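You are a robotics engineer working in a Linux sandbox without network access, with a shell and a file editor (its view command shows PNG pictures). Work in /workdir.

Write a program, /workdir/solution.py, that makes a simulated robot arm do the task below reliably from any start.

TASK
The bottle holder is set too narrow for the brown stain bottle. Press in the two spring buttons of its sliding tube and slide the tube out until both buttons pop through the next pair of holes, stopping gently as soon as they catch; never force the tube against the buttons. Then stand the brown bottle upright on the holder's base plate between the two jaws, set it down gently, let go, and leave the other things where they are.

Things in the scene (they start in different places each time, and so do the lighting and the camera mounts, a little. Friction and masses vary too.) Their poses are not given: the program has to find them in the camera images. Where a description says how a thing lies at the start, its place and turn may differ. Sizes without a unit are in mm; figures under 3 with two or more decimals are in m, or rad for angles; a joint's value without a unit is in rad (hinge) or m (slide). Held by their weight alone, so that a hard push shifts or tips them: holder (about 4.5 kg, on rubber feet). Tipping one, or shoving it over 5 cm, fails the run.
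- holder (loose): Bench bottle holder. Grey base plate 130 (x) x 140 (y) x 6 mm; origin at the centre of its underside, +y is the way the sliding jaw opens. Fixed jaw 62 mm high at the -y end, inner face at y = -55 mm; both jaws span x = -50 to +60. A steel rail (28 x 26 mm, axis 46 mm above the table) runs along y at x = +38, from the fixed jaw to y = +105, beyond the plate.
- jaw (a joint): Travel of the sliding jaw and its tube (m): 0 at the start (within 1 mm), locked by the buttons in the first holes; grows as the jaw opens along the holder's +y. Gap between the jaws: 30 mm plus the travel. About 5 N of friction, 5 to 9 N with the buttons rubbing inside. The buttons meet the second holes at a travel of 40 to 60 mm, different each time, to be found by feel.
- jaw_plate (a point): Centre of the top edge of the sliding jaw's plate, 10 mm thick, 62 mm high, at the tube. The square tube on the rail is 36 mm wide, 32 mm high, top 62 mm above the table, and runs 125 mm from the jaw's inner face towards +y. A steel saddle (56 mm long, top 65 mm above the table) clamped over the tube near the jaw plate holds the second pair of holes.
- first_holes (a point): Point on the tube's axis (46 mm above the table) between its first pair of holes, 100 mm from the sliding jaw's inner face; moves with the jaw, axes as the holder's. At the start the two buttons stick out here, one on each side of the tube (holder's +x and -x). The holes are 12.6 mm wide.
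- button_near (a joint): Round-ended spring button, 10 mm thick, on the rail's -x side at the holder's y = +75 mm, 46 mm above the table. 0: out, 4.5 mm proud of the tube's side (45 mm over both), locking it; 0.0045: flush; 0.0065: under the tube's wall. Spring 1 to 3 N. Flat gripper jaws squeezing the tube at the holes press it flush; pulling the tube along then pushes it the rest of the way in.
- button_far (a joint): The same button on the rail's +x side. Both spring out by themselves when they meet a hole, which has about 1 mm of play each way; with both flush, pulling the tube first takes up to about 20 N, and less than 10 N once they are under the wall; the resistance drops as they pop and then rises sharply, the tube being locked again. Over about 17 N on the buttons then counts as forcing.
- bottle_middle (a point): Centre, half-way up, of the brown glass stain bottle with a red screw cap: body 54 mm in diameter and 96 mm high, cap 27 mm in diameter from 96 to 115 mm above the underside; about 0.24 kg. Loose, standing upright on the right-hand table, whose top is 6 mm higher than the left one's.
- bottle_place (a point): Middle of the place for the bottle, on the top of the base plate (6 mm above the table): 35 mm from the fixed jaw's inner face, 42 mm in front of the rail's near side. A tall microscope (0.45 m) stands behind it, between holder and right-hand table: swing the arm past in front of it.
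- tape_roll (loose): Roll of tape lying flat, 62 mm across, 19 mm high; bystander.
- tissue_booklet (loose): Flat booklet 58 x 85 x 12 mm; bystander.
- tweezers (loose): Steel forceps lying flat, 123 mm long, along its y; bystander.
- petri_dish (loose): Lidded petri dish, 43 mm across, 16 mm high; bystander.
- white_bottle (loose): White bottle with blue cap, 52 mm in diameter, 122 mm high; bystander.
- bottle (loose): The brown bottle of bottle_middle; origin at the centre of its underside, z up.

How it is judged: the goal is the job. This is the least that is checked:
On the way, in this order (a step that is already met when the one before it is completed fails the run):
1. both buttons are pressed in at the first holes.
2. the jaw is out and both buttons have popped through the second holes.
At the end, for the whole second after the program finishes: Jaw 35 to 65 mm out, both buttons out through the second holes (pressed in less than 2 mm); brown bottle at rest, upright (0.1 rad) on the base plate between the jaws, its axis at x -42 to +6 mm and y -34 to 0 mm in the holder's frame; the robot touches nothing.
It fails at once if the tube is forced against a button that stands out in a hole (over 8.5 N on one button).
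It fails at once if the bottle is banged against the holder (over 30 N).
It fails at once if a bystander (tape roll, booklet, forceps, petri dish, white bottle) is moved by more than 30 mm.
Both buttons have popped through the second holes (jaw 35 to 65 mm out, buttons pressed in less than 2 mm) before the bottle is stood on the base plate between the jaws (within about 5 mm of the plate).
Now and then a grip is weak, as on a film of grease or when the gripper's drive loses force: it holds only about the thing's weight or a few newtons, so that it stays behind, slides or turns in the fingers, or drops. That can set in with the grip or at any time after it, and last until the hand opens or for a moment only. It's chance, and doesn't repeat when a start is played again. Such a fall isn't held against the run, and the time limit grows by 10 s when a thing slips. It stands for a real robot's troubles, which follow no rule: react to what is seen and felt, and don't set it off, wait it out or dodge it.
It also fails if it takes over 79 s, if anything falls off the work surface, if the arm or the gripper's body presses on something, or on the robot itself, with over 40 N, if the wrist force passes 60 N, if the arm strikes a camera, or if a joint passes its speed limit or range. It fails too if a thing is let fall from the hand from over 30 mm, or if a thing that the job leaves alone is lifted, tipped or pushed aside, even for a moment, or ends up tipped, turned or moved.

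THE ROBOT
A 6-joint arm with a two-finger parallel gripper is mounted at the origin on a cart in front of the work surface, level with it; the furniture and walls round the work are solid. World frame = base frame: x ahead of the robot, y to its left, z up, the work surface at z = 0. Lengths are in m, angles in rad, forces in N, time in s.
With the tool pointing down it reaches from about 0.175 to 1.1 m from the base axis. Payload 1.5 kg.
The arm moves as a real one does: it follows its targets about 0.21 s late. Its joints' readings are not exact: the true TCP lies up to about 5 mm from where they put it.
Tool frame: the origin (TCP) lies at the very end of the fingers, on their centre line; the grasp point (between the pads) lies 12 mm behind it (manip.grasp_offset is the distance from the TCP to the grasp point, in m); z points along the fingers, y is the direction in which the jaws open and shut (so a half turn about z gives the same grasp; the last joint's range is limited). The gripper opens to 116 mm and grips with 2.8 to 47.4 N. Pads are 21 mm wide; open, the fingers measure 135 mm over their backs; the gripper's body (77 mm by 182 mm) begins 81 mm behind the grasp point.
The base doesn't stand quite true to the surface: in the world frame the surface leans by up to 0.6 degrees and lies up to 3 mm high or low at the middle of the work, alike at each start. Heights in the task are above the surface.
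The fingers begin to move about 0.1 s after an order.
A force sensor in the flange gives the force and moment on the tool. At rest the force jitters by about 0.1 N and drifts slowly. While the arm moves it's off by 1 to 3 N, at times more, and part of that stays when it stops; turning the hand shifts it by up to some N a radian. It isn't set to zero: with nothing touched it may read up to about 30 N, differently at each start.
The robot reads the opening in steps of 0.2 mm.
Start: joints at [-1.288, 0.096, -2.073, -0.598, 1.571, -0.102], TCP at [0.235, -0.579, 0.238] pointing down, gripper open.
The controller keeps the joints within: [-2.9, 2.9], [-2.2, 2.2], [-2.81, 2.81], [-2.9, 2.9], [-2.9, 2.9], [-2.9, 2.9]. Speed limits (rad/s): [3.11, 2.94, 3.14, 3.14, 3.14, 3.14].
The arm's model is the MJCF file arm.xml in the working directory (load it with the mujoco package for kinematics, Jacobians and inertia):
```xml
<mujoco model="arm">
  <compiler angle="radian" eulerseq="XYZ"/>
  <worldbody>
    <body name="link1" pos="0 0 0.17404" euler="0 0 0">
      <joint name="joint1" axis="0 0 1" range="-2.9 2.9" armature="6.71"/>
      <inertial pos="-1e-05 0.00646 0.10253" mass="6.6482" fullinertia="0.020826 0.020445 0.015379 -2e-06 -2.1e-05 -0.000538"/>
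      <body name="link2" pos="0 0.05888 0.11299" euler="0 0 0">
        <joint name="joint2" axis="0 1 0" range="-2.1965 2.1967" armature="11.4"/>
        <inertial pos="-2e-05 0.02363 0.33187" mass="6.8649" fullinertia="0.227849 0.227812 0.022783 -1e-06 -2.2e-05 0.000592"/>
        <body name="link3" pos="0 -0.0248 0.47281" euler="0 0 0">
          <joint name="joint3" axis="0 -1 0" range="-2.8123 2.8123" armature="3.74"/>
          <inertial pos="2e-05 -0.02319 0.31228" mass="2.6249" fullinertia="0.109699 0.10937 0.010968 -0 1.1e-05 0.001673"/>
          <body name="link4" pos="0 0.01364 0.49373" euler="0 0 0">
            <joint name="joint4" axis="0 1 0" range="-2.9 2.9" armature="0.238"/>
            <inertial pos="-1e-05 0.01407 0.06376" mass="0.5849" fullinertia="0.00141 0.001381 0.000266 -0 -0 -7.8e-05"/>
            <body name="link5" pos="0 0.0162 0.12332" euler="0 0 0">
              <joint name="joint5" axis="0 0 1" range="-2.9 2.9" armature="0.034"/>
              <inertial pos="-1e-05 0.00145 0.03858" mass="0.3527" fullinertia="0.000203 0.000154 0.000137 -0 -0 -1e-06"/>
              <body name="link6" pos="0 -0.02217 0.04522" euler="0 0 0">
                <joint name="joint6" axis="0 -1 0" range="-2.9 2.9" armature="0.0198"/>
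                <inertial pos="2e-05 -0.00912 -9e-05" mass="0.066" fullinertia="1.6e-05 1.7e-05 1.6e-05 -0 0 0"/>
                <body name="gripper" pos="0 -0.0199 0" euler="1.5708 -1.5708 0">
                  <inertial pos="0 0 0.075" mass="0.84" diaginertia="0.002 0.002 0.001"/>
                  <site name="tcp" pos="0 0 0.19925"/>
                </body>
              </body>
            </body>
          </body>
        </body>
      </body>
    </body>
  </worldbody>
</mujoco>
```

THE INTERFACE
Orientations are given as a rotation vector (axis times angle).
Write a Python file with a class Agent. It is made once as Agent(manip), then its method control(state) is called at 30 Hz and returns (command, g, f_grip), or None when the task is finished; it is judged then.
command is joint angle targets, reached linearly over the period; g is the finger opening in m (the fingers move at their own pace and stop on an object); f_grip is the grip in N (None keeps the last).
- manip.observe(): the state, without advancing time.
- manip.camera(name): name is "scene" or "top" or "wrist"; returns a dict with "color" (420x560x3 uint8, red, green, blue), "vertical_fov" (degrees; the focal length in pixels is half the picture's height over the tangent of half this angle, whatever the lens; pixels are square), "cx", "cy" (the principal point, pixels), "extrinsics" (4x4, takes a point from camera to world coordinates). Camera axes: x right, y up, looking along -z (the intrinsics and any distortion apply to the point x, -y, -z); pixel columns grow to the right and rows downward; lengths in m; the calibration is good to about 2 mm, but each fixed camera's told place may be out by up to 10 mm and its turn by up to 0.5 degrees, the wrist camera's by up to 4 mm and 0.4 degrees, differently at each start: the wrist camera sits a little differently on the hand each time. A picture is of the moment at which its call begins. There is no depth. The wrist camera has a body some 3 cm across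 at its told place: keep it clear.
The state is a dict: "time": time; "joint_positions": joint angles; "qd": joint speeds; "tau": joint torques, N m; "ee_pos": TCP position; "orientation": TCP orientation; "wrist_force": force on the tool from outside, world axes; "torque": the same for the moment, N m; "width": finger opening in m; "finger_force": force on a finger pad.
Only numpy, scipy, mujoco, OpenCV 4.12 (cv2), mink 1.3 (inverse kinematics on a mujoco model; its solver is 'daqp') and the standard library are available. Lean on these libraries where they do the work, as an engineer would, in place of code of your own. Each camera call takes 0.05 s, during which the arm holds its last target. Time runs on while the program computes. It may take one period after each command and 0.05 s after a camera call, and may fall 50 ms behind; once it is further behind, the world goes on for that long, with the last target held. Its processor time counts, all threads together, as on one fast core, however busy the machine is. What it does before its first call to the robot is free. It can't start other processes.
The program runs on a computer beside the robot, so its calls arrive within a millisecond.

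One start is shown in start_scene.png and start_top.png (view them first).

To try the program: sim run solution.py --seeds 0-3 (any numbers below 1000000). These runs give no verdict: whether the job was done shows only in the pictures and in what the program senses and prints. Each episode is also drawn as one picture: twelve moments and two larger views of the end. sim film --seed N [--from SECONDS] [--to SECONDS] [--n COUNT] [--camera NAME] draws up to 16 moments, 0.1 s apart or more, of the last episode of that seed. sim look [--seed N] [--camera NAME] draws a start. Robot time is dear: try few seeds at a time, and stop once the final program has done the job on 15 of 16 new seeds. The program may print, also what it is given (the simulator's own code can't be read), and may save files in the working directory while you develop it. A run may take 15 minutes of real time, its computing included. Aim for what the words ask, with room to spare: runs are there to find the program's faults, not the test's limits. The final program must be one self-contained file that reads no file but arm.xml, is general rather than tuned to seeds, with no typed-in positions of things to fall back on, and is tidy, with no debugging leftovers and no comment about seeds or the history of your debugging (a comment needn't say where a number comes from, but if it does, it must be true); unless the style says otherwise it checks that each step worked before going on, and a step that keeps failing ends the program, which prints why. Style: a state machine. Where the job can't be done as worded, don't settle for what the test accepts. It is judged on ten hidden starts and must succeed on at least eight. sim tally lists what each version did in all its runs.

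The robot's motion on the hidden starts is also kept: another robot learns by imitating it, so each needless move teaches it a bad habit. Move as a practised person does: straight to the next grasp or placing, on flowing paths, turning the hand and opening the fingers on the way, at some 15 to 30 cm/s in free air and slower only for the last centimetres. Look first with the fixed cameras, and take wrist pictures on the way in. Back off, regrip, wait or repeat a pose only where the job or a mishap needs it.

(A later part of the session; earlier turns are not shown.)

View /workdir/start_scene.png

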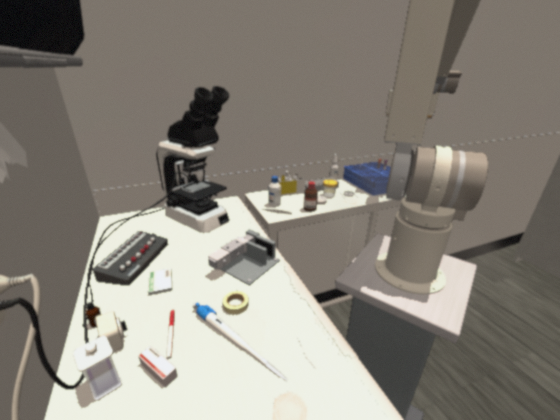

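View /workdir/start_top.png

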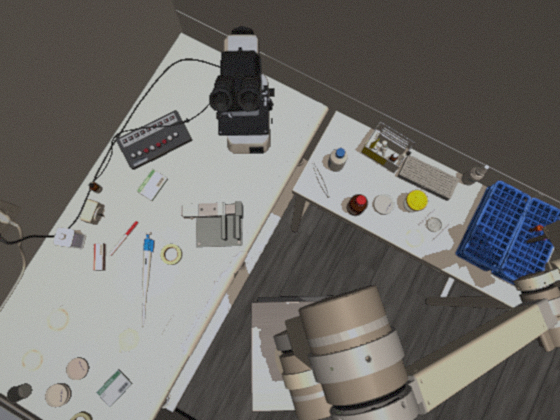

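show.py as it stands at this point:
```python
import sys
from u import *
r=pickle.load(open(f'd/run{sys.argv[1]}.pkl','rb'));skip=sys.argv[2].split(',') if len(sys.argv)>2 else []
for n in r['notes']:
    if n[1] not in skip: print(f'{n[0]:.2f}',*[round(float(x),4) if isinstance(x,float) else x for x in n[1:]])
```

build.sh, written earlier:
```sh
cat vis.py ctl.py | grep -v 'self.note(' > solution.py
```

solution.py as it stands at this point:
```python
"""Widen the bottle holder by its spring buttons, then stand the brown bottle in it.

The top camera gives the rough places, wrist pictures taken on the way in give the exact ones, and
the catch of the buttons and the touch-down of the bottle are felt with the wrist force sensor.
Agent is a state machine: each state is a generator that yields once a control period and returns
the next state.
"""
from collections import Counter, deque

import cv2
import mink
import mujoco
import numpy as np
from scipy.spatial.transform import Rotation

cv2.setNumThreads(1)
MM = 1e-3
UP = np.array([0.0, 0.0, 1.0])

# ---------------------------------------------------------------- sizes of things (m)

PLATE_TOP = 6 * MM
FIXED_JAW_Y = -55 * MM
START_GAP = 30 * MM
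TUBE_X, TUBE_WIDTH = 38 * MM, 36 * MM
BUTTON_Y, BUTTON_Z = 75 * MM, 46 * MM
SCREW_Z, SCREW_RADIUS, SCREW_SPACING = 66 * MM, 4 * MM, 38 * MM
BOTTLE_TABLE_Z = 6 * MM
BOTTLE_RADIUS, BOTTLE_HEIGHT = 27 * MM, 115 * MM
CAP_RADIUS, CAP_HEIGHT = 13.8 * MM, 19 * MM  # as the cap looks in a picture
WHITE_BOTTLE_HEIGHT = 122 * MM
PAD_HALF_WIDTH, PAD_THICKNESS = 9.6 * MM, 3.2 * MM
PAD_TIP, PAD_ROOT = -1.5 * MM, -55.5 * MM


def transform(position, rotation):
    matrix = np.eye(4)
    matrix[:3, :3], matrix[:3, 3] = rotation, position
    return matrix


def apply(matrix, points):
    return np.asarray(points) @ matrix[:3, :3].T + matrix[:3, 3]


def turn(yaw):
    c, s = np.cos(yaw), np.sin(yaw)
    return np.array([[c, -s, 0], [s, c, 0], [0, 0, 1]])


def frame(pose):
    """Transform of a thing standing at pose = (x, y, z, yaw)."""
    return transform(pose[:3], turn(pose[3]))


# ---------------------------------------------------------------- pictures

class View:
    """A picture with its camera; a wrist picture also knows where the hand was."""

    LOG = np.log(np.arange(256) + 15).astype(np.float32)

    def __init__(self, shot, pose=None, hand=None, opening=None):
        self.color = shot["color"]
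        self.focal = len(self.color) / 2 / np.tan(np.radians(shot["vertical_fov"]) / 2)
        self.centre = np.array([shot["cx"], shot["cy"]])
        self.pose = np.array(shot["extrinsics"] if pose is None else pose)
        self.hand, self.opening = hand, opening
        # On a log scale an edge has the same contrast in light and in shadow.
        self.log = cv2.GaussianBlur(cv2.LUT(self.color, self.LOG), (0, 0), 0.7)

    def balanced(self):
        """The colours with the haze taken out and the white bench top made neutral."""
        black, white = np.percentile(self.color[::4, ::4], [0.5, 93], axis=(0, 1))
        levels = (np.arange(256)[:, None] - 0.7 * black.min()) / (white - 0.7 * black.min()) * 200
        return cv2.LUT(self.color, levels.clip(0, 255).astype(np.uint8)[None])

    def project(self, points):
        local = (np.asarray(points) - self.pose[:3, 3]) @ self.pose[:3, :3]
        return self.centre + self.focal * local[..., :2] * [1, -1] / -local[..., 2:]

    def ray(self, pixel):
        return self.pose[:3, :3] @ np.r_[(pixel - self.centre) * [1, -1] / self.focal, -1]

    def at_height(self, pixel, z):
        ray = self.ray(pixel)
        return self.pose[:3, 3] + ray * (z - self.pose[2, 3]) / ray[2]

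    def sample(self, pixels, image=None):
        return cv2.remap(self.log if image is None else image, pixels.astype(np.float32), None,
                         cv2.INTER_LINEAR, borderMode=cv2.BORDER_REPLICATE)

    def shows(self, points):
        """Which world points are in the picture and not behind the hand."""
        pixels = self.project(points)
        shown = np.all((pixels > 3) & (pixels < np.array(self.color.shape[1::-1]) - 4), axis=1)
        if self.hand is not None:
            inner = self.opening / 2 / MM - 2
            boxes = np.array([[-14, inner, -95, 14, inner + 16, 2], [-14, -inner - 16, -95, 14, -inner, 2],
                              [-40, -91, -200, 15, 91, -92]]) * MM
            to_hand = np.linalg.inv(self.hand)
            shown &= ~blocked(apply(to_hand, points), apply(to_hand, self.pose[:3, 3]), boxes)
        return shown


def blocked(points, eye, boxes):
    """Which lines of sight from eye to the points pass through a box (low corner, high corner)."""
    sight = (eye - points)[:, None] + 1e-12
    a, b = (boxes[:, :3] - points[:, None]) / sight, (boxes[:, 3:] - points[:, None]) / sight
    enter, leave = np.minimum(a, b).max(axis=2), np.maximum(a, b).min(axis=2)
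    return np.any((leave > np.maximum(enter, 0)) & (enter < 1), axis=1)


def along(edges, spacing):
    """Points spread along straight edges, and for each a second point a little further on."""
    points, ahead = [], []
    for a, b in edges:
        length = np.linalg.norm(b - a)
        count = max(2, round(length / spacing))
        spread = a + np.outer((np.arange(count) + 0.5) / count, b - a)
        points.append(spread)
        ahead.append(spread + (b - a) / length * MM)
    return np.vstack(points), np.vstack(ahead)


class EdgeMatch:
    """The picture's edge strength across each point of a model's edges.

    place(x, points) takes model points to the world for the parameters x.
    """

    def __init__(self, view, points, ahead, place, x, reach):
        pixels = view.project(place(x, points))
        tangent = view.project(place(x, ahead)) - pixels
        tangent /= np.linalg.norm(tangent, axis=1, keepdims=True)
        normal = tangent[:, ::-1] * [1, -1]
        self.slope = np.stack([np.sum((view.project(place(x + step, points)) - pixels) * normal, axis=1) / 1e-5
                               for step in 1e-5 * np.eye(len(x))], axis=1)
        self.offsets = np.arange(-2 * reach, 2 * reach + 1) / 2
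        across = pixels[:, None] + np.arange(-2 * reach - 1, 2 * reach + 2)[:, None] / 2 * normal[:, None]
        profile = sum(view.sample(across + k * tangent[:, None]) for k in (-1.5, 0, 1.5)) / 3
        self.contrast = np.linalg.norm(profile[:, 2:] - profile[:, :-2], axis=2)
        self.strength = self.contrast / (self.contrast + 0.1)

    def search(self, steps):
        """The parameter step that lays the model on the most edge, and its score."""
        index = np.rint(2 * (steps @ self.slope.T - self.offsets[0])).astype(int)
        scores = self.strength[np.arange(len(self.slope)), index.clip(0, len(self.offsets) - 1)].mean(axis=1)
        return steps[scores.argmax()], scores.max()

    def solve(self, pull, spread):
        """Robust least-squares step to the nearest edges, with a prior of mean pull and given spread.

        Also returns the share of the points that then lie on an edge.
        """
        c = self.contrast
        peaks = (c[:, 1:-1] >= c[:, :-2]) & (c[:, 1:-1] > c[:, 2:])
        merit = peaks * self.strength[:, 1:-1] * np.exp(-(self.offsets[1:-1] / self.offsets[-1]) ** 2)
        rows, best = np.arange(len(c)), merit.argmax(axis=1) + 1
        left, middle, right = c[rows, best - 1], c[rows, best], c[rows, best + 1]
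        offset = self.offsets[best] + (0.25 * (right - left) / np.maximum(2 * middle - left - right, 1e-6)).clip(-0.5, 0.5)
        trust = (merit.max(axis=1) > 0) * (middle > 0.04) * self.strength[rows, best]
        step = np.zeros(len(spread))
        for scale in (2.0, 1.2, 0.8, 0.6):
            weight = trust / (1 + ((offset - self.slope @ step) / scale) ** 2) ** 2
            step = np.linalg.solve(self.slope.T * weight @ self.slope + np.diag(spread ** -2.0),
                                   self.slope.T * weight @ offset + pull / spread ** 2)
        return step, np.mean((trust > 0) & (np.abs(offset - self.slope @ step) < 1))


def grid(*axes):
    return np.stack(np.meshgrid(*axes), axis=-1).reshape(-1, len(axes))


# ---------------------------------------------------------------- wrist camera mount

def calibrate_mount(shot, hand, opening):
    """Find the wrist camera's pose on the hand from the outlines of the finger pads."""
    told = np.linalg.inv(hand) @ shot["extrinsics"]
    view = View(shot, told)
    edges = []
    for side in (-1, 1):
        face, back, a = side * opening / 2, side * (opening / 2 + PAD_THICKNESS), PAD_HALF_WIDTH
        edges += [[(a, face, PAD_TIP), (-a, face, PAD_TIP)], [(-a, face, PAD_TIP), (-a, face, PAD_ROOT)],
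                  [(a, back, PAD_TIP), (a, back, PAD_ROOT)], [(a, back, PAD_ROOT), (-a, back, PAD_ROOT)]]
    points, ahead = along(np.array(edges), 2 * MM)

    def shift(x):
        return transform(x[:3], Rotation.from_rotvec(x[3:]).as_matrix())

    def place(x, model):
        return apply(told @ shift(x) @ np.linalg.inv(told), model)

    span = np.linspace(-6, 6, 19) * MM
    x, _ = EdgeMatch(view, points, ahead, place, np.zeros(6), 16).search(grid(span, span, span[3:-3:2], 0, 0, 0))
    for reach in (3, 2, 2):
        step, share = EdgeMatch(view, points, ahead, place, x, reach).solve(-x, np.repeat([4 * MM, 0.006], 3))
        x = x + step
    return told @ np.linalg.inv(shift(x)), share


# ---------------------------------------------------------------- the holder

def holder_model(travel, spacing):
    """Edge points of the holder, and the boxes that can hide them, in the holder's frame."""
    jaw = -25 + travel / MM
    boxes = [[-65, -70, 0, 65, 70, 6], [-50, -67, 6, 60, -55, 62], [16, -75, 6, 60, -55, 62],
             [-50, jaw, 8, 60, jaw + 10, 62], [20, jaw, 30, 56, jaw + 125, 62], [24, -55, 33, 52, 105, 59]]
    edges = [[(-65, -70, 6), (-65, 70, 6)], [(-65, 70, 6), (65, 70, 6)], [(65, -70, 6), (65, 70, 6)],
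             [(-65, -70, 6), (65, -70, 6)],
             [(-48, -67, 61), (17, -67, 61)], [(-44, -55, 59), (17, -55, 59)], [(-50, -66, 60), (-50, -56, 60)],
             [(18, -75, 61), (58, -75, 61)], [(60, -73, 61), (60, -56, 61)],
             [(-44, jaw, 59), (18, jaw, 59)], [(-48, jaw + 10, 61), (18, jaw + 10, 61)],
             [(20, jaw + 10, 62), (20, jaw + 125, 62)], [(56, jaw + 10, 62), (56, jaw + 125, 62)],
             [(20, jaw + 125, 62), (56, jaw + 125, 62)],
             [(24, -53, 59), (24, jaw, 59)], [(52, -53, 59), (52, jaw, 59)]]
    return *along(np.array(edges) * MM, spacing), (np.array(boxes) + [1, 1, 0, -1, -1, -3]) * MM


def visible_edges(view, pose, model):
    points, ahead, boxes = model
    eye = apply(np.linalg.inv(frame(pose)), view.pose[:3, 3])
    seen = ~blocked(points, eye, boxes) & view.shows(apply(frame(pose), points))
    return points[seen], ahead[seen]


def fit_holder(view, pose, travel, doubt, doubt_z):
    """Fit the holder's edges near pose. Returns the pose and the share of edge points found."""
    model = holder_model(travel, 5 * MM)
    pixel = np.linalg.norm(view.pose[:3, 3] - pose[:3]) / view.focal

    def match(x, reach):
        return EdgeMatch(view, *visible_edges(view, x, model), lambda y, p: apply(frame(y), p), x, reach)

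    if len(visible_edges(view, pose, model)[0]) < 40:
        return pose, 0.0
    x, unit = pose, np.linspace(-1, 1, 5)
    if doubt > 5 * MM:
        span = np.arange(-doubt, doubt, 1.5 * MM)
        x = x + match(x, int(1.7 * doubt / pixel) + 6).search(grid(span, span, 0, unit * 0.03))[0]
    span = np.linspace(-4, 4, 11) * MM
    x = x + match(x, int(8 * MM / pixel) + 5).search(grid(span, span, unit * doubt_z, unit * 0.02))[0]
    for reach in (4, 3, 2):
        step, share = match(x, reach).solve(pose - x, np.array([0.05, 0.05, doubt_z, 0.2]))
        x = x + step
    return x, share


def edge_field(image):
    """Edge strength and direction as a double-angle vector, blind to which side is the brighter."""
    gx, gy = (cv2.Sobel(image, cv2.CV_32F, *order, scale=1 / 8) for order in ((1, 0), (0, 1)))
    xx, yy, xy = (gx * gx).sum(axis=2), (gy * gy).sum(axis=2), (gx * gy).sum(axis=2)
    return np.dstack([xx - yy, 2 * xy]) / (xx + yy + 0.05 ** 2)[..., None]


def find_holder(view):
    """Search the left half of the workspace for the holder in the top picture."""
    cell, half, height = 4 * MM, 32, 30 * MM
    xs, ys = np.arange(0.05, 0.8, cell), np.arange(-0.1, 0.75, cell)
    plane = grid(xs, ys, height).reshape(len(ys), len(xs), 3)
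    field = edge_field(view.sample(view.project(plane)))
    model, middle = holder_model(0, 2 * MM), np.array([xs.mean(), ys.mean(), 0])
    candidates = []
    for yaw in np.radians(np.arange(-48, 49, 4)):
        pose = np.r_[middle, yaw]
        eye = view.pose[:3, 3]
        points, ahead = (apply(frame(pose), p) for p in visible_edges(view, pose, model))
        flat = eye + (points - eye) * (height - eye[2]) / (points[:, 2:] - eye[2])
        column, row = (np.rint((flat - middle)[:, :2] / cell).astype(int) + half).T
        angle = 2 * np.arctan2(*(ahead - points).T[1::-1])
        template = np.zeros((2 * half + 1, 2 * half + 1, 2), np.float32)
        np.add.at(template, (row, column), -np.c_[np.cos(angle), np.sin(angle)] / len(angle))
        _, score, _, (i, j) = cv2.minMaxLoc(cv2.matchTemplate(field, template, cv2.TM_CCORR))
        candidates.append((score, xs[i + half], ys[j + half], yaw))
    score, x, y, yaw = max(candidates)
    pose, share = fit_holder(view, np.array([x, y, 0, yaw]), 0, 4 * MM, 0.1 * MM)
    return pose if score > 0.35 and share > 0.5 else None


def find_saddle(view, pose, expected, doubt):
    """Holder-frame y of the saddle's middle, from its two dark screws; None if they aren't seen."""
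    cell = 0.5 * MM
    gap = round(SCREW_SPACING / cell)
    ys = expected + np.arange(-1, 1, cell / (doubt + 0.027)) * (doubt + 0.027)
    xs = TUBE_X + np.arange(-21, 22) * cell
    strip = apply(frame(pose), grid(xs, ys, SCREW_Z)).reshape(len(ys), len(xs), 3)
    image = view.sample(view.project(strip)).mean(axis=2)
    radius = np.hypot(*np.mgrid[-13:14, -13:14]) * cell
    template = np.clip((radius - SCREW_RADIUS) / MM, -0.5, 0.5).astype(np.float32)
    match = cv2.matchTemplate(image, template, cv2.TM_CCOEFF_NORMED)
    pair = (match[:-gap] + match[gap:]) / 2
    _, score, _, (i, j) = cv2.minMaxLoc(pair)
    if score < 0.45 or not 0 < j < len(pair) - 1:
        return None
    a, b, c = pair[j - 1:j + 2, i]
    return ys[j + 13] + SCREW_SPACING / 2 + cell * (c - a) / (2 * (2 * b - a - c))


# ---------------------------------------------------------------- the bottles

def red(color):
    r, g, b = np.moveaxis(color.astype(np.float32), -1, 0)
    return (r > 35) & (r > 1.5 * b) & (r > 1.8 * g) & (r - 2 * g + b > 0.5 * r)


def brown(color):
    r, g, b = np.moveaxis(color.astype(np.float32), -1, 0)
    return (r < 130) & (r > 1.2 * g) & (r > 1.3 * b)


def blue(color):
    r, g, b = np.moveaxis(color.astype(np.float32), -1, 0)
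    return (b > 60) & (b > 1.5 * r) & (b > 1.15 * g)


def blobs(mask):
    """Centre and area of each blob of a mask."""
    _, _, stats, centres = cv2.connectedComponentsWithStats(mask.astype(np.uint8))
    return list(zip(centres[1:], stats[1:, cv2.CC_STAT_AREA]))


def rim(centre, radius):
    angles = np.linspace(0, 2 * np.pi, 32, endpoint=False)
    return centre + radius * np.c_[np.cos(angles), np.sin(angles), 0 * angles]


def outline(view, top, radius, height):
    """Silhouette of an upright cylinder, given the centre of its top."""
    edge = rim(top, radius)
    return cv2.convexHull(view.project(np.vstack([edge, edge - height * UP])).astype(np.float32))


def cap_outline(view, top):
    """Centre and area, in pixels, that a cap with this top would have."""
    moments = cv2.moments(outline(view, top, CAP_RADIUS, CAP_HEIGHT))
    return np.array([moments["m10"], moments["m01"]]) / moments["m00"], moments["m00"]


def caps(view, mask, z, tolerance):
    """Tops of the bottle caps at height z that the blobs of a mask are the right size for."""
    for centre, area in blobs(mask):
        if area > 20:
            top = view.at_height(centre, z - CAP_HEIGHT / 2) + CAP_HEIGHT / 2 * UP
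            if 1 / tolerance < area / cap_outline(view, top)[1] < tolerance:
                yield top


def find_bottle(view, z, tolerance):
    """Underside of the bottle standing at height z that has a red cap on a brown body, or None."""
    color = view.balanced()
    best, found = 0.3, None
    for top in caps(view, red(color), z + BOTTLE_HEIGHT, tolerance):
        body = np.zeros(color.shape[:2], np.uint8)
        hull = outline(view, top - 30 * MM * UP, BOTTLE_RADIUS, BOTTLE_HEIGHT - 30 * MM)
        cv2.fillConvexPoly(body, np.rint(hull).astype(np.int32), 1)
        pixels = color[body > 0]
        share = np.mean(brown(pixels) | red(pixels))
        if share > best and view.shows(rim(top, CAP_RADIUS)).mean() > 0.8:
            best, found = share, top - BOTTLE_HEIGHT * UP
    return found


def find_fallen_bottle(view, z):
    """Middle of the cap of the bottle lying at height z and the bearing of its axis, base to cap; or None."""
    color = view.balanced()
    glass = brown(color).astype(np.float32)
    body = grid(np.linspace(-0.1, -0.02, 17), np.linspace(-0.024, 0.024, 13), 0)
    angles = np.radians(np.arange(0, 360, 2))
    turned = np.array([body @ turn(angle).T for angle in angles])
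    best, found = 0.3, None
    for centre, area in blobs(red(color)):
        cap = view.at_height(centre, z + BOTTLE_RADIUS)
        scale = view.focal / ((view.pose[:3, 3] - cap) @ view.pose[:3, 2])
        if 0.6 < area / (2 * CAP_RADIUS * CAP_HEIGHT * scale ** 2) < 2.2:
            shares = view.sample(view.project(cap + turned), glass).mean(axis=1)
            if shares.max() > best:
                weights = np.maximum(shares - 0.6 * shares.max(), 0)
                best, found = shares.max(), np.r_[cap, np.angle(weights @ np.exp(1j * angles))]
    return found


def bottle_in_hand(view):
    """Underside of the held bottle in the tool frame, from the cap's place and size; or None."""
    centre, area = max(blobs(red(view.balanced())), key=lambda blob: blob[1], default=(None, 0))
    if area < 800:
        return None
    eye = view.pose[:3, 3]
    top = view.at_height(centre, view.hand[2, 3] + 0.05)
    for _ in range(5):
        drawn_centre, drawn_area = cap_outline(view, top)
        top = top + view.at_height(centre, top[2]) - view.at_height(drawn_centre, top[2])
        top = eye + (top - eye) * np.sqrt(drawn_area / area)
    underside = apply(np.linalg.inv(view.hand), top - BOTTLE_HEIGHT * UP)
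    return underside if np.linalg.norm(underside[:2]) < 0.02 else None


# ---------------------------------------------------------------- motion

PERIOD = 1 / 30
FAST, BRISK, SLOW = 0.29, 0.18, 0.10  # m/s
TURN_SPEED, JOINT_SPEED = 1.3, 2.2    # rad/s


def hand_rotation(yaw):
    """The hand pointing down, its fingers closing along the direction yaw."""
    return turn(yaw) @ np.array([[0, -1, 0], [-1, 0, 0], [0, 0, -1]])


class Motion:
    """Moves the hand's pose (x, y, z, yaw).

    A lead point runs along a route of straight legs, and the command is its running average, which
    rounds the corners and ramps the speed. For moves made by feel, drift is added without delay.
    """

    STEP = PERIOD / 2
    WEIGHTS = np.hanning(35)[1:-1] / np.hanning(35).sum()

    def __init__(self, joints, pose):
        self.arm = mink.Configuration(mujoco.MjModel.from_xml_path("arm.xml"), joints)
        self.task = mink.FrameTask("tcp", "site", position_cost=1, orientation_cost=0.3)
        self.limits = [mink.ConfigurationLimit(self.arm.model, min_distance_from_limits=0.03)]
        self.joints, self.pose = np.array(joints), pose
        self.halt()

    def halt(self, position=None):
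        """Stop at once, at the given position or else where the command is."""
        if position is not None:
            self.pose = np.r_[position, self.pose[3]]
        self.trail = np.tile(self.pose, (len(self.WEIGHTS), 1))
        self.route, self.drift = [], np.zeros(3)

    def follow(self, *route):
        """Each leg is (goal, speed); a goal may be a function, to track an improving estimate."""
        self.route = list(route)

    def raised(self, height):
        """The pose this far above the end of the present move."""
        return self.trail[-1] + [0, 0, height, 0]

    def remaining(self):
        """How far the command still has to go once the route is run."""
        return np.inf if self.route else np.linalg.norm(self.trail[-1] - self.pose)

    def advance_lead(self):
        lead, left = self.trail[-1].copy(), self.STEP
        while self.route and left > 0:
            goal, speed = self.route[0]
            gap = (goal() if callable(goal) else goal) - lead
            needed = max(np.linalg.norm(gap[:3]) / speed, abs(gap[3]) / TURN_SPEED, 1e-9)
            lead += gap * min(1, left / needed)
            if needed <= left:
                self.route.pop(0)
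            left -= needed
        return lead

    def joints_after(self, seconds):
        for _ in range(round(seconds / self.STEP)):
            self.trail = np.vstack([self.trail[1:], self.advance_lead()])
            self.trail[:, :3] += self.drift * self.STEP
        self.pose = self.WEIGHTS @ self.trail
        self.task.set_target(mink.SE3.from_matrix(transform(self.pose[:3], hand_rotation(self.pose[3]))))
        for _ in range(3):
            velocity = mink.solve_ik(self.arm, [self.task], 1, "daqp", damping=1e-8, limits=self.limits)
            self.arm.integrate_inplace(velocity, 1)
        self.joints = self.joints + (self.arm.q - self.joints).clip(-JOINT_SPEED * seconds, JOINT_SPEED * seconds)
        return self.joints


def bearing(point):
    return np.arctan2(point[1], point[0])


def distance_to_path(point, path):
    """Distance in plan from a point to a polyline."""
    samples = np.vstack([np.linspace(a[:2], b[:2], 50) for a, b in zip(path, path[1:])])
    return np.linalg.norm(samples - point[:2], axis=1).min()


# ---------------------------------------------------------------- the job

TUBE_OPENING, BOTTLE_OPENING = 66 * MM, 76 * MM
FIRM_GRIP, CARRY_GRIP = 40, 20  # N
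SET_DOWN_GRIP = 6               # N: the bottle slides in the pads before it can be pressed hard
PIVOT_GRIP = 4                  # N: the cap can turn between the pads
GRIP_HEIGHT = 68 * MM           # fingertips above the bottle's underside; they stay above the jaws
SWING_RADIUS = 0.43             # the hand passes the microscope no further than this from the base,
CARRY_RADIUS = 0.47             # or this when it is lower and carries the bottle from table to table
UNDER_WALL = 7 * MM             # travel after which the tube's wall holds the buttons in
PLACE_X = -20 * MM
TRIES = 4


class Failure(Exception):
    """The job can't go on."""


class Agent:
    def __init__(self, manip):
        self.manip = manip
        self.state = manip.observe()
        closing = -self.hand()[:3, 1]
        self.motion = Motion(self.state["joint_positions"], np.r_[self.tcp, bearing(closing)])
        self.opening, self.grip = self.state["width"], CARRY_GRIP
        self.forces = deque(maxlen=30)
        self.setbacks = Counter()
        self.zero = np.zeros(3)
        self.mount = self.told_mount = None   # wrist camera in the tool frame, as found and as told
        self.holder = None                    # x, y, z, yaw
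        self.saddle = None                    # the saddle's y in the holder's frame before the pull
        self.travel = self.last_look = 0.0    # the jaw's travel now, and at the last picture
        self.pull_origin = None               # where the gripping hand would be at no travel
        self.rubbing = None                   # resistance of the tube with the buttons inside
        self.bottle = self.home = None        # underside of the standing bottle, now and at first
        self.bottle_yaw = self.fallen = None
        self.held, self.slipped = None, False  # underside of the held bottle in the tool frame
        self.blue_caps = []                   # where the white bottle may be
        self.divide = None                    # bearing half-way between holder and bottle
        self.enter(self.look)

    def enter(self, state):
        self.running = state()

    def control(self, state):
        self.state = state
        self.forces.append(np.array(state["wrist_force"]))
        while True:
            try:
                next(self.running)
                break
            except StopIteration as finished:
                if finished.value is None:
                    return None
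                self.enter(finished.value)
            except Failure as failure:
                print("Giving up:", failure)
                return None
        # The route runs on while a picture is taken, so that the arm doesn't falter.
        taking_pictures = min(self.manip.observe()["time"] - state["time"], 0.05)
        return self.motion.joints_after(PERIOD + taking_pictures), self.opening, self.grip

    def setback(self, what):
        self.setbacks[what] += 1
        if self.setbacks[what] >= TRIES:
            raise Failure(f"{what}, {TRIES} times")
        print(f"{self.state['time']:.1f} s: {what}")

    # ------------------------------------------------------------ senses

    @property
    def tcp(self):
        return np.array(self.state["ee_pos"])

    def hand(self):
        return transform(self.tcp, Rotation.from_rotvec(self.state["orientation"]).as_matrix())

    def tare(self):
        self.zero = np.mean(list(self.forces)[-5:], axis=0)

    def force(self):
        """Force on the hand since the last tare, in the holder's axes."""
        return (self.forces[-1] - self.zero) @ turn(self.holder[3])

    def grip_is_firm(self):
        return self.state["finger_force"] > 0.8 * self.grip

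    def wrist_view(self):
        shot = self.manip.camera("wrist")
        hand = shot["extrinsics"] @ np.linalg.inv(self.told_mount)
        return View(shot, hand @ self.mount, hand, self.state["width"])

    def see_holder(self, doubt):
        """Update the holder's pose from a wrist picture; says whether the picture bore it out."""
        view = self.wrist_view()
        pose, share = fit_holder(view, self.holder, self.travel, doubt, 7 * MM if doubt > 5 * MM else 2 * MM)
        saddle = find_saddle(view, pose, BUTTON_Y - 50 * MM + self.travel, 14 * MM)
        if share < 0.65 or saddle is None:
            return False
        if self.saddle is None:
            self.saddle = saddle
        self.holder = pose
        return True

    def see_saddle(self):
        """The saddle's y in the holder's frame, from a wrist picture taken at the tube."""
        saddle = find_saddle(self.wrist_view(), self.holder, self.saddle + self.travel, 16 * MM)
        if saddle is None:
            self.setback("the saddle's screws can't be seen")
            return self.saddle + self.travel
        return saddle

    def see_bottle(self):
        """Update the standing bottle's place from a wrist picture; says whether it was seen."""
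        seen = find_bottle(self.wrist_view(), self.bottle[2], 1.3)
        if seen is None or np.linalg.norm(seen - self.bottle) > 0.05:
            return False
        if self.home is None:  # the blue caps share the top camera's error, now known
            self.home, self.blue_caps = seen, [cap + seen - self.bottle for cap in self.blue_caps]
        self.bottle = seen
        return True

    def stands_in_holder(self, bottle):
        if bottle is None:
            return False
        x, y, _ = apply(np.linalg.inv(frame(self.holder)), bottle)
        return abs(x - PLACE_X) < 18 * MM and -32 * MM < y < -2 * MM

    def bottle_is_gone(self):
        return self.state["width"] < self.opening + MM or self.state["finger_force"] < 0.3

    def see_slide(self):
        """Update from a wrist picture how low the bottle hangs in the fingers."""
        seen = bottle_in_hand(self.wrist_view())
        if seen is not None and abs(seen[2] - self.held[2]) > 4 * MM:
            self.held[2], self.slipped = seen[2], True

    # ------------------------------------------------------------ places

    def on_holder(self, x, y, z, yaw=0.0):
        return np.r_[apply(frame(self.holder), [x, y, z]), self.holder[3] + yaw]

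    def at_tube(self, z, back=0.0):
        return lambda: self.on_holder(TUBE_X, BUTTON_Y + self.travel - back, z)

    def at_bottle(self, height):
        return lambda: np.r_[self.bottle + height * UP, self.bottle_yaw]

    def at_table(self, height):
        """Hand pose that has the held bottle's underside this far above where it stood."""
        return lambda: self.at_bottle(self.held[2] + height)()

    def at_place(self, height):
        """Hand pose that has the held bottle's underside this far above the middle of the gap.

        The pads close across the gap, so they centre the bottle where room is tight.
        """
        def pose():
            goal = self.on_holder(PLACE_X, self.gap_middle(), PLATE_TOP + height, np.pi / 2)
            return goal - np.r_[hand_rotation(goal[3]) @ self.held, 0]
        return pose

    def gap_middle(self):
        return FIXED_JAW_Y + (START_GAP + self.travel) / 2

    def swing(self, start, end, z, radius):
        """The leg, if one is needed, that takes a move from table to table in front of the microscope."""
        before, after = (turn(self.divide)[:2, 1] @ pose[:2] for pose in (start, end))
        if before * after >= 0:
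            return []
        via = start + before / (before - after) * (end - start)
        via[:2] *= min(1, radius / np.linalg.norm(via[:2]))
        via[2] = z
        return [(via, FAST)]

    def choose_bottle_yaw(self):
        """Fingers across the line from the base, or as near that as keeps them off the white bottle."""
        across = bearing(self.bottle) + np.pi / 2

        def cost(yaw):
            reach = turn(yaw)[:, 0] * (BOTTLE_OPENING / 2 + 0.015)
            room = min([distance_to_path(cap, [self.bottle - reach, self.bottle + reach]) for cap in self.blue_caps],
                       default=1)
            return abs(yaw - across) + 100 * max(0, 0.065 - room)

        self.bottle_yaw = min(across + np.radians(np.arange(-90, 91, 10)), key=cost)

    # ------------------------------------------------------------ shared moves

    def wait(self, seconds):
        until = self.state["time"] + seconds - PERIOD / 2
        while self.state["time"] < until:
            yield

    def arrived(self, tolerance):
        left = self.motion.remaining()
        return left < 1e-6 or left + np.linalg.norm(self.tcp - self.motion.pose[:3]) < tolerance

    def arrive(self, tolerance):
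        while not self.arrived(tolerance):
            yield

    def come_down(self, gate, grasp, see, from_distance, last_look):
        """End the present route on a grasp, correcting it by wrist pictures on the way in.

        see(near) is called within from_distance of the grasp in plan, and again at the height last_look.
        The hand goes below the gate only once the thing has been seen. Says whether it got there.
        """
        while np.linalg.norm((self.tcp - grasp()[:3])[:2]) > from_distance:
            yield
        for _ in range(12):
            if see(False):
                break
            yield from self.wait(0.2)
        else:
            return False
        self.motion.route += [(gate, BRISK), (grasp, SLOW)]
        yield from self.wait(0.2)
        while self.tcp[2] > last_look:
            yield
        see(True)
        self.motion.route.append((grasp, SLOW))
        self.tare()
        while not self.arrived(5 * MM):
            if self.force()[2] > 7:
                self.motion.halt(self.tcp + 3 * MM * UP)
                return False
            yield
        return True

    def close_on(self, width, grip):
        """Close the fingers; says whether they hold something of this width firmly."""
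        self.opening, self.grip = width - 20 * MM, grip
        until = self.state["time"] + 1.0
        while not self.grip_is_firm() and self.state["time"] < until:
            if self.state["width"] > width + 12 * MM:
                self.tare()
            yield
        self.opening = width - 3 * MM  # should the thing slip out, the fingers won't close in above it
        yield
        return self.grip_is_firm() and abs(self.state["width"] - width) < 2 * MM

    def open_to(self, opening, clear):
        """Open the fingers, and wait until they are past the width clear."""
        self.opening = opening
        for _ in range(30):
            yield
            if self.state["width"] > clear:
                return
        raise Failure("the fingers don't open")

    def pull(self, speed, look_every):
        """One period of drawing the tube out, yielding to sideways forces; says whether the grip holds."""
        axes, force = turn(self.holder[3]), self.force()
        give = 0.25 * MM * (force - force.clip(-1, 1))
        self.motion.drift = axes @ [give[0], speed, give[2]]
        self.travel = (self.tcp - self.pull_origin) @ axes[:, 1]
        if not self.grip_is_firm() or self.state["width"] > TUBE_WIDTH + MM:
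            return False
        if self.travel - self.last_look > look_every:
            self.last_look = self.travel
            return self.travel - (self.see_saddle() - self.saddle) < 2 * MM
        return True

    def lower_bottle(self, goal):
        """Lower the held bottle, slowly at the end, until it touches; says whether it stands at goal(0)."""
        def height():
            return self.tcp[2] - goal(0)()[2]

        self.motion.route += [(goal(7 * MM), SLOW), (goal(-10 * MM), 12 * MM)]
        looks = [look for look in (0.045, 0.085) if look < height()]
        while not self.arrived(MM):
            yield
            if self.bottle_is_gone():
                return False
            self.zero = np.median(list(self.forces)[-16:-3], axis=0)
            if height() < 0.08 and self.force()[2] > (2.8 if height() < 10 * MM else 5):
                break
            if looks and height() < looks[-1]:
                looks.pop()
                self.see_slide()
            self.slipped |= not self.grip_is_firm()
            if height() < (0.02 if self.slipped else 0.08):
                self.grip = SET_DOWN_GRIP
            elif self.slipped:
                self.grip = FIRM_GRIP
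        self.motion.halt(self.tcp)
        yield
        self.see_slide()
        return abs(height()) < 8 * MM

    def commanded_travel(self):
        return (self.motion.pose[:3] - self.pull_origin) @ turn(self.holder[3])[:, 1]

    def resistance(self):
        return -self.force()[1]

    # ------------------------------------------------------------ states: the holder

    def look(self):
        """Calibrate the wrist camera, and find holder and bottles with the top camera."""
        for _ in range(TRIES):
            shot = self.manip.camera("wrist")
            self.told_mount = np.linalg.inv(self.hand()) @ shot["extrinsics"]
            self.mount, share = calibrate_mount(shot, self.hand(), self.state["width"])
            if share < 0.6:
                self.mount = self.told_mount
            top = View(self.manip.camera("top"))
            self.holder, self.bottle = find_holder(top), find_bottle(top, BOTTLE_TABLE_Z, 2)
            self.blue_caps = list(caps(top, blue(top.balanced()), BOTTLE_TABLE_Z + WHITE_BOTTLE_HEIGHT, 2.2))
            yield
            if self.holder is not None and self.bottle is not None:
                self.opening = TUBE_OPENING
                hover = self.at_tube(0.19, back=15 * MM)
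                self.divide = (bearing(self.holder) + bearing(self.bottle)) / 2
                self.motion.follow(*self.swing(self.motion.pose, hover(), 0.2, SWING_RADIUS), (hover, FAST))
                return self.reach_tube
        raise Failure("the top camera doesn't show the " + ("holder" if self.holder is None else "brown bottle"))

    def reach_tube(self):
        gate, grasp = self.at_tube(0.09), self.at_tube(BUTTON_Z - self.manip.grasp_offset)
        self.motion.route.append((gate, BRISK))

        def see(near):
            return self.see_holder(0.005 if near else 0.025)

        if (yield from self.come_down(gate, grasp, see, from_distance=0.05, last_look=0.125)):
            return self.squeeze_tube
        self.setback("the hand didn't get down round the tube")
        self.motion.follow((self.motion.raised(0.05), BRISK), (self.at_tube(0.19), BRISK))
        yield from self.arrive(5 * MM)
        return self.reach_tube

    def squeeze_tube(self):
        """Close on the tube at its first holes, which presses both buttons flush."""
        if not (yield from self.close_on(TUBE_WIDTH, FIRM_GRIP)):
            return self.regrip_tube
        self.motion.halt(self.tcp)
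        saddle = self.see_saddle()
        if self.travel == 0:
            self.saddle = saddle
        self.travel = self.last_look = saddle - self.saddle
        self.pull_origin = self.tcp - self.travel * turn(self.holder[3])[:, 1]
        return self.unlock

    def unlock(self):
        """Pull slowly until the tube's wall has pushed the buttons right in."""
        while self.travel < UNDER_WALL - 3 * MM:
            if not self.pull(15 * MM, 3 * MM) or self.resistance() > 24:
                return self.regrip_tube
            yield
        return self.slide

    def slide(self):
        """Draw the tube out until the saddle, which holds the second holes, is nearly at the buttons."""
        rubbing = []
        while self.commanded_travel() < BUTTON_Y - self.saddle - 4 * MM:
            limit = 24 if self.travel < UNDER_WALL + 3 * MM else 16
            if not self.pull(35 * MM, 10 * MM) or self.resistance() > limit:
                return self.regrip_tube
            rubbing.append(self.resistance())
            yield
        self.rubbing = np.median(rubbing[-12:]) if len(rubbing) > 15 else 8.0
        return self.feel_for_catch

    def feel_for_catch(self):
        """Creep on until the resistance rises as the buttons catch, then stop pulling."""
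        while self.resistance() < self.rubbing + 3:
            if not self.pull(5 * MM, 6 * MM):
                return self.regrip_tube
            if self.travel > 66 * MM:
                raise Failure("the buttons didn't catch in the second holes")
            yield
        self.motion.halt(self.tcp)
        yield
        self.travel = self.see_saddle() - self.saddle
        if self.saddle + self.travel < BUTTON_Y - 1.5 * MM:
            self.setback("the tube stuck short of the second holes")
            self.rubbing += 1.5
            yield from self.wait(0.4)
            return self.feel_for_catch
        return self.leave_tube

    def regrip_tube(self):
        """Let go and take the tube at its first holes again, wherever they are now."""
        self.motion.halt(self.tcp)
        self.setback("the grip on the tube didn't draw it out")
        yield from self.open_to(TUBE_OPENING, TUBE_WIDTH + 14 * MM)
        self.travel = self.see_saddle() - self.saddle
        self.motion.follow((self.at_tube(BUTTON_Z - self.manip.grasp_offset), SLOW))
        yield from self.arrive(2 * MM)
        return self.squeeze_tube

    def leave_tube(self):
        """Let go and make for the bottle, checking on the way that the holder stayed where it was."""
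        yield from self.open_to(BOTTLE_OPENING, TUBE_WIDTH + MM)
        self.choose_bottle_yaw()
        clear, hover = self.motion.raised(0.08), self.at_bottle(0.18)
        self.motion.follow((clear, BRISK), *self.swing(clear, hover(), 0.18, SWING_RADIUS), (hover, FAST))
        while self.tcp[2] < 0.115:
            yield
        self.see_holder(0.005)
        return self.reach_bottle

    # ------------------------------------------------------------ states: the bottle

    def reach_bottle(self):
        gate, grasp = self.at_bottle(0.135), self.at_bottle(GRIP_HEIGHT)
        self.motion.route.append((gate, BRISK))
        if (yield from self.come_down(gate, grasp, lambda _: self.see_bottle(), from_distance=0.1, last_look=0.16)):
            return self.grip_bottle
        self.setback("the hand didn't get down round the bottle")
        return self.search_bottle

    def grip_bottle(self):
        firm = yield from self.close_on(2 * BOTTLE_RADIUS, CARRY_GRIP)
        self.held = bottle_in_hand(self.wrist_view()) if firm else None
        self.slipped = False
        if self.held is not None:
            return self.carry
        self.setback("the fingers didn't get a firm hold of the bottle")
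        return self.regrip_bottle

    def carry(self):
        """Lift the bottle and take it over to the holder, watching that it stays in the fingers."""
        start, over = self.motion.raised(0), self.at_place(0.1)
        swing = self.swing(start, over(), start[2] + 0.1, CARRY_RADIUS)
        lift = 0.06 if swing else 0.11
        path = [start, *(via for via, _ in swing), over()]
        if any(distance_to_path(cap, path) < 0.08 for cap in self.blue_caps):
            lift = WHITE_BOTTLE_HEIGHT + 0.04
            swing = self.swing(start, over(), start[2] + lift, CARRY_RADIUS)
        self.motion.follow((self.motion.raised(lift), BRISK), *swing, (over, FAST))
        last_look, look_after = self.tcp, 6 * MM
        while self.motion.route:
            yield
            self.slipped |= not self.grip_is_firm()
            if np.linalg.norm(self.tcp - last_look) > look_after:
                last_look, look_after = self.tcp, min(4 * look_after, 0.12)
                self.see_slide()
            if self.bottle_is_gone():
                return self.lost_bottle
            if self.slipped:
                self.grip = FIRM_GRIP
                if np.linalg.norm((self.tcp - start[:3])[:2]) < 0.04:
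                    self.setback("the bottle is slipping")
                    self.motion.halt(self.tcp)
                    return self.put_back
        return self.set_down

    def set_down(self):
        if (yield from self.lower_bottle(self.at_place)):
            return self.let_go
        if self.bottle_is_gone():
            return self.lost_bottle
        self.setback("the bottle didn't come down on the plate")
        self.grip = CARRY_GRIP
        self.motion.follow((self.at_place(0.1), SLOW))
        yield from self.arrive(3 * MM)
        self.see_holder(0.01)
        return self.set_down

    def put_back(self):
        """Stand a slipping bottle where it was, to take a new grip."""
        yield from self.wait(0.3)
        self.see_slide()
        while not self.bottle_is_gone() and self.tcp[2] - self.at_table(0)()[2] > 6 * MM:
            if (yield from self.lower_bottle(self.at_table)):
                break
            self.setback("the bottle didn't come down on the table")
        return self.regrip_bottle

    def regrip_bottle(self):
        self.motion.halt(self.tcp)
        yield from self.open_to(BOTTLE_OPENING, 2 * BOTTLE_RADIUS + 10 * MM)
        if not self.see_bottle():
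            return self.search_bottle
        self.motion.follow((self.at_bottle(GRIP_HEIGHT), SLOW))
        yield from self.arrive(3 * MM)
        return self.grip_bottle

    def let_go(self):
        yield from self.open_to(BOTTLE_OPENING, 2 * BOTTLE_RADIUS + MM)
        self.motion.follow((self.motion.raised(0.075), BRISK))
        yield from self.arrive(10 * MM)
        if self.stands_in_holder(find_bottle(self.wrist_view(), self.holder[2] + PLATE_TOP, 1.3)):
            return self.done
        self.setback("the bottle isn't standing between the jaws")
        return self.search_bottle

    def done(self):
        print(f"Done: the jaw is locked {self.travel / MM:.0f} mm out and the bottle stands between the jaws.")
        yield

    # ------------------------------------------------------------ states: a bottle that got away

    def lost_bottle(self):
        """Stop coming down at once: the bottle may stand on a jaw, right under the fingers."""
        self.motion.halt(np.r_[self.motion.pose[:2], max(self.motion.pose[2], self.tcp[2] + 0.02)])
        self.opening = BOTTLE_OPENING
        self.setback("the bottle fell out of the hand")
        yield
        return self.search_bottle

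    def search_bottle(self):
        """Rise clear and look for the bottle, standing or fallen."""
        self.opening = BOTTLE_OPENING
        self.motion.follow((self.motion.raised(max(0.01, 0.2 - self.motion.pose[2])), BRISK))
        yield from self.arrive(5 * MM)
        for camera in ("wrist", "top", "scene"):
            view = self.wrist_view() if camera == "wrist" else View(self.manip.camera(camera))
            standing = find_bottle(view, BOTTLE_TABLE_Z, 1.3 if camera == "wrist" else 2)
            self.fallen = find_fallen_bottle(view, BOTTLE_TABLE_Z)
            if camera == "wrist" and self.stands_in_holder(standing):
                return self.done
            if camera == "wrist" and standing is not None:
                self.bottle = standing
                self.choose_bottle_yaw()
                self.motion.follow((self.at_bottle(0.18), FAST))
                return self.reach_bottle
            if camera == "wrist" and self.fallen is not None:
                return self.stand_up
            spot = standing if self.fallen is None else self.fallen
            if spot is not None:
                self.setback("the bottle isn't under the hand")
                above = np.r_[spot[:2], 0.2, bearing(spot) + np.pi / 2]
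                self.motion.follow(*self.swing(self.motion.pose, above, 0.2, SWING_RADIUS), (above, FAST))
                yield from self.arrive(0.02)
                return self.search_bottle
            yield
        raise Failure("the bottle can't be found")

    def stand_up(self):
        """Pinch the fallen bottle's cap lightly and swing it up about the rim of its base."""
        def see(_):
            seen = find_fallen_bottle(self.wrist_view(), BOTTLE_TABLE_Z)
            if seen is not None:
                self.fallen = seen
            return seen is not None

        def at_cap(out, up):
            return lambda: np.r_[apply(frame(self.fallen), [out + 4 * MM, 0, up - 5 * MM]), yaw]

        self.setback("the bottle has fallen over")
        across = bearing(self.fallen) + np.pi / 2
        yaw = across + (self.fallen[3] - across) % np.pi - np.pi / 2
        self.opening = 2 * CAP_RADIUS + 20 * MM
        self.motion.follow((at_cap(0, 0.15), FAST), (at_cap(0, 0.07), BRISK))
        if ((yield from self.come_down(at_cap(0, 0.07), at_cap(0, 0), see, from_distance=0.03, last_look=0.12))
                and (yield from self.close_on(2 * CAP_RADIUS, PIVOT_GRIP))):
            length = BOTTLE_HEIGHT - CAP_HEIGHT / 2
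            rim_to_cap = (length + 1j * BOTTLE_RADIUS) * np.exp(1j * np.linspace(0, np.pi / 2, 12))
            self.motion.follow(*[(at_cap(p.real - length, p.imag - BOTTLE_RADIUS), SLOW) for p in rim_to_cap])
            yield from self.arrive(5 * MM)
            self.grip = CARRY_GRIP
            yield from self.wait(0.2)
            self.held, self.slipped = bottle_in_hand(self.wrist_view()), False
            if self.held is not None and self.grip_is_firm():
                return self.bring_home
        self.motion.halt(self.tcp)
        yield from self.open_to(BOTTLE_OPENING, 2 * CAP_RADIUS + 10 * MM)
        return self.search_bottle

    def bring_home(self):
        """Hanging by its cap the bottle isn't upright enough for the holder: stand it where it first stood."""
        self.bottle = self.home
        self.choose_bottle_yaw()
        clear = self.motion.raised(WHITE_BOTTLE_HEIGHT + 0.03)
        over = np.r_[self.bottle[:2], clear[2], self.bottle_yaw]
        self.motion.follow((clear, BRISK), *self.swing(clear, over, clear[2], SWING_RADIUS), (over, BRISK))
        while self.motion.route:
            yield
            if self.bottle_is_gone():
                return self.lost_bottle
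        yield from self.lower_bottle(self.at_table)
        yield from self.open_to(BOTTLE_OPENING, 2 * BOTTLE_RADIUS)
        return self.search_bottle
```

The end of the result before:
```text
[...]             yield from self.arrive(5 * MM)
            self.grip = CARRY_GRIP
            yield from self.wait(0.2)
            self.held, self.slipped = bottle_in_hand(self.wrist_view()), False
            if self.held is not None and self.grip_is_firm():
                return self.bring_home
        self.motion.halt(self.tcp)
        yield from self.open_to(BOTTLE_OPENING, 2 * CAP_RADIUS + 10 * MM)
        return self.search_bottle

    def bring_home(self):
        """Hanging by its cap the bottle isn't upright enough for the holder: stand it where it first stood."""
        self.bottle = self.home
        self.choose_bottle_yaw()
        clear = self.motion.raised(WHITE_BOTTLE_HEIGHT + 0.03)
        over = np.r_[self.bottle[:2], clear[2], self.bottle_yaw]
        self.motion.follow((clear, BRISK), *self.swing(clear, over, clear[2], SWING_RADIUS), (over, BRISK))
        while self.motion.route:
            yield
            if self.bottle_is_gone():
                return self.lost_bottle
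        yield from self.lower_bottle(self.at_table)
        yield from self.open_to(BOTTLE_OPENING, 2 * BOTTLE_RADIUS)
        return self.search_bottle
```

```bash
cd /workdir; python - <<'E'
s=open('ctl.py').read()
a='''            self.last_look = self.travel
            return self.travel - (self.see_saddle() - self.saddle) < 2 * MM
'''
assert a in s
s=s.replace(a,'''            self.last_look, self.travel = self.travel, self.see_saddle() - self.saddle
            return self.last_look - self.travel < 2 * MM
''')
s=s.replace('''        self.held, self.slipped = None, False  # underside of the held bottle in the tool frame
''','''        self.held = None                      # underside of the held bottle in the tool frame
        self.slipped = False
''')
s=s.replace("UNDER_WALL = 7 * MM             # travel after which the tube's wall holds the buttons in\n","").replace("UNDER_WALL - 3 * MM","4 * MM").replace("UNDER_WALL + 3 * MM","10 * MM")
s=s.replace("Pull slowly until the tube's wall has pushed the buttons right in.","Pull slowly until the tube's wall has taken over pushing the buttons in.")
open('ctl.py','w').write(s)
v=open('vis.py').read()
a="        offset = self.offsets[best] + (0.25 * (right - left) / np.maximum(2 * middle - left - right, 1e-6)).clip(-0.5, 0.5)\n"
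assert a in v
v=v.replace(a,"        bend = np.maximum(2 * middle - left - right, 1e-6)\n        offset = self.offsets[best] + (0.25 * (right - left) / bend).clip(-0.5, 0.5)\n")
open('vis.py','w').write(v)
E
cat > cfg.py <<'E'
INJECT = {3: (lambda s: s.sname == 'slide' and s.travel > .012, 'grease', 99)}
E
sh goi.sh 3 | grep -v drawn; python show.py 3 pull,down,held | head -32; sh build.sh; sim run solution.py --seeds 100-107
```

```text
seed 3: ran (20.8 s)
  peaks (forces smoothed over 0.04 s; joint_speed as a share of its limit): {'wrist_N': 13.9, 'joint_speed': 0.42}
  printed:
    inject grease 6.37 [0.492 0.351 0.04 ]
    6.7 s: the grip on the tube didn't draw it out
    Done: the jaw is locked 54 mm out and the bottle stands between the jaws.
    id 87278
1 run
0.00 STATE look
0.00 look [0.4577 0.2529 0.     0.0398] [ 0.5205 -0.1162  0.006 ] 1.0 [array([ 0.6171, -0.1476,  0.128 ]), array([0.3166, 0.4286, 0.128 ])]
0.13 STATE reach_tube
3.73 holder [0.4815 0.2839 0.1878] [0.4579 0.2613 0.0049 0.0518] 0.8244 0.0234
4.22 holder [0.4921 0.3273 0.1236] [0.4582 0.2619 0.0049 0.0468] 0.8061 0.0228
4.93 STATE squeeze_tube
5.37 saddle 0.0 -0.0008
5.37 STATE unlock
5.88 saddle 0.0031 0.0032
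6.00 STATE slide
6.37 saddle 0.0137 0.0137
6.65 saddle 0.0242 0.0155
6.65 STATE regrip_tube
6.97 saddle 0.0155 0.0182
7.55 STATE squeeze_tube
7.98 saddle 0.0182 0.0183
7.98 STATE unlock
7.98 STATE slide
8.67 saddle 0.0291 0.0291
8.85 STATE feel_for_catch
8.85 saddle 0.0355 0.0355
9.03 saddle 0.0416 0.0415
9.75 saddle 0.048 0.048
10.57 saddle 0.054 0.054
10.68 saddle 0.054 0.0542
10.68 catch 7.7143 0.0017
10.68 STATE leave_tube
11.80 holder [0.4899 0.3844 0.1159] [0.4579 0.2625 0.0039 0.0526] 0.8 0.076
11.80 STATE reach_bottle
13.38 bottle [ 0.4779 -0.0345  0.186 ] [ 0.5217 -0.1068  0.006 ]
13.87 bottle [ 0.5206 -0.1077  0.1595] [ 0.5215 -0.1068  0.006 ]
14.65 STATE grip_bottle
seed 100: ran (19.37 s)
  peaks (forces smoothed over 0.04 s; joint_speed as a share of its limit): {'wrist_N': 15.08, 'joint_speed': 0.45}
  printed:
    Done: the jaw is locked 49 mm out and the bottle stands between the jaws.
seed 101: ran (19.47 s)
  peaks (forces smoothed over 0.04 s; joint_speed as a share of its limit): {'wrist_N': 15.93, 'joint_speed': 0.42}
  printed:
    Done: the jaw is locked 44 mm out and the bottle stands between the jaws.
seed 102: ran (19.36 s, 0.06 s of it while the program computed)
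  peaks (forces smoothed over 0.04 s; joint_speed as a share of its limit): {'wrist_N': 16.83, 'joint_speed': 0.39}
  printed:
    Done: the jaw is locked 52 mm out and the bottle stands between the jaws.
seed 103: ran (20.77 s)
  peaks (forces smoothed over 0.04 s; joint_speed as a share of its limit): {'wrist_N': 15.54, 'joint_speed': 0.36}
  printed:
    Done: the jaw is locked 59 mm out and the bottle stands between the jaws.
seed 104: ran (19.59 s, 0.06 s of it while the program computed)
  peaks (forces smoothed over 0.04 s; joint_speed as a share of its limit): {'wrist_N': 22.16, 'joint_speed': 0.5}
  printed:
    Done: the jaw is locked 47 mm out and the bottle stands between the jaws.
seed 105: ran (20.6 s, 0.07 s of it while the program computed)
  peaks (forces smoothed over 0.04 s; joint_speed as a share of its limit): {'wrist_N': 17.4, 'joint_speed': 0.39}
  printed:
    Done: the jaw is locked 58 mm out and the bottle stands between the jaws.
seed 106: stopped at 19.01 s: the arm or the gripper's body pressed on something with over 40 N (arm wrist2 on wall_x1_c0) (19.01 s, 0.06 s of it while the program computed)
  peaks (forces smoothed over 0.04 s; joint_speed as a share of its limit): {'wrist_N': 16.15, 'joint_speed': 0.68}
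  printed:
    14.0 s: the bottle is slipping
    16.3 s: the bottle didn't come down on the table
    17.9 s: the bottle isn't under the hand
seed 107: ran (21.35 s, 0.08 s of it while the program computed)
  peaks (forces smoothed over 0.04 s; joint_speed as a share of its limit): {'wrist_N': 14.23, 'joint_speed': 0.39}
  printed:
    13.9 s: the bottle is slipping
    Done: the jaw is locked 60 mm out and the bottle stands between the jaws.
seed 100 drawn, picture: /workdir/pics/film_57_100.png
seed 101 drawn, picture: /workdir/pics/film_57_101.png
seed 102 drawn, picture: /workdir/pics/film_57_102.png
seed 103 drawn, picture: /workdir/pics/film_57_103.png
seed 104 drawn, picture: /workdir/pics/film_57_104.png
seed 105 drawn, picture: /workdir/pics/film_57_105.png
seed 106 drawn, picture: /workdir/pics/film_57_106.png
seed 107 drawn, picture: /workdir/pics/film_57_107.png
8 run
```

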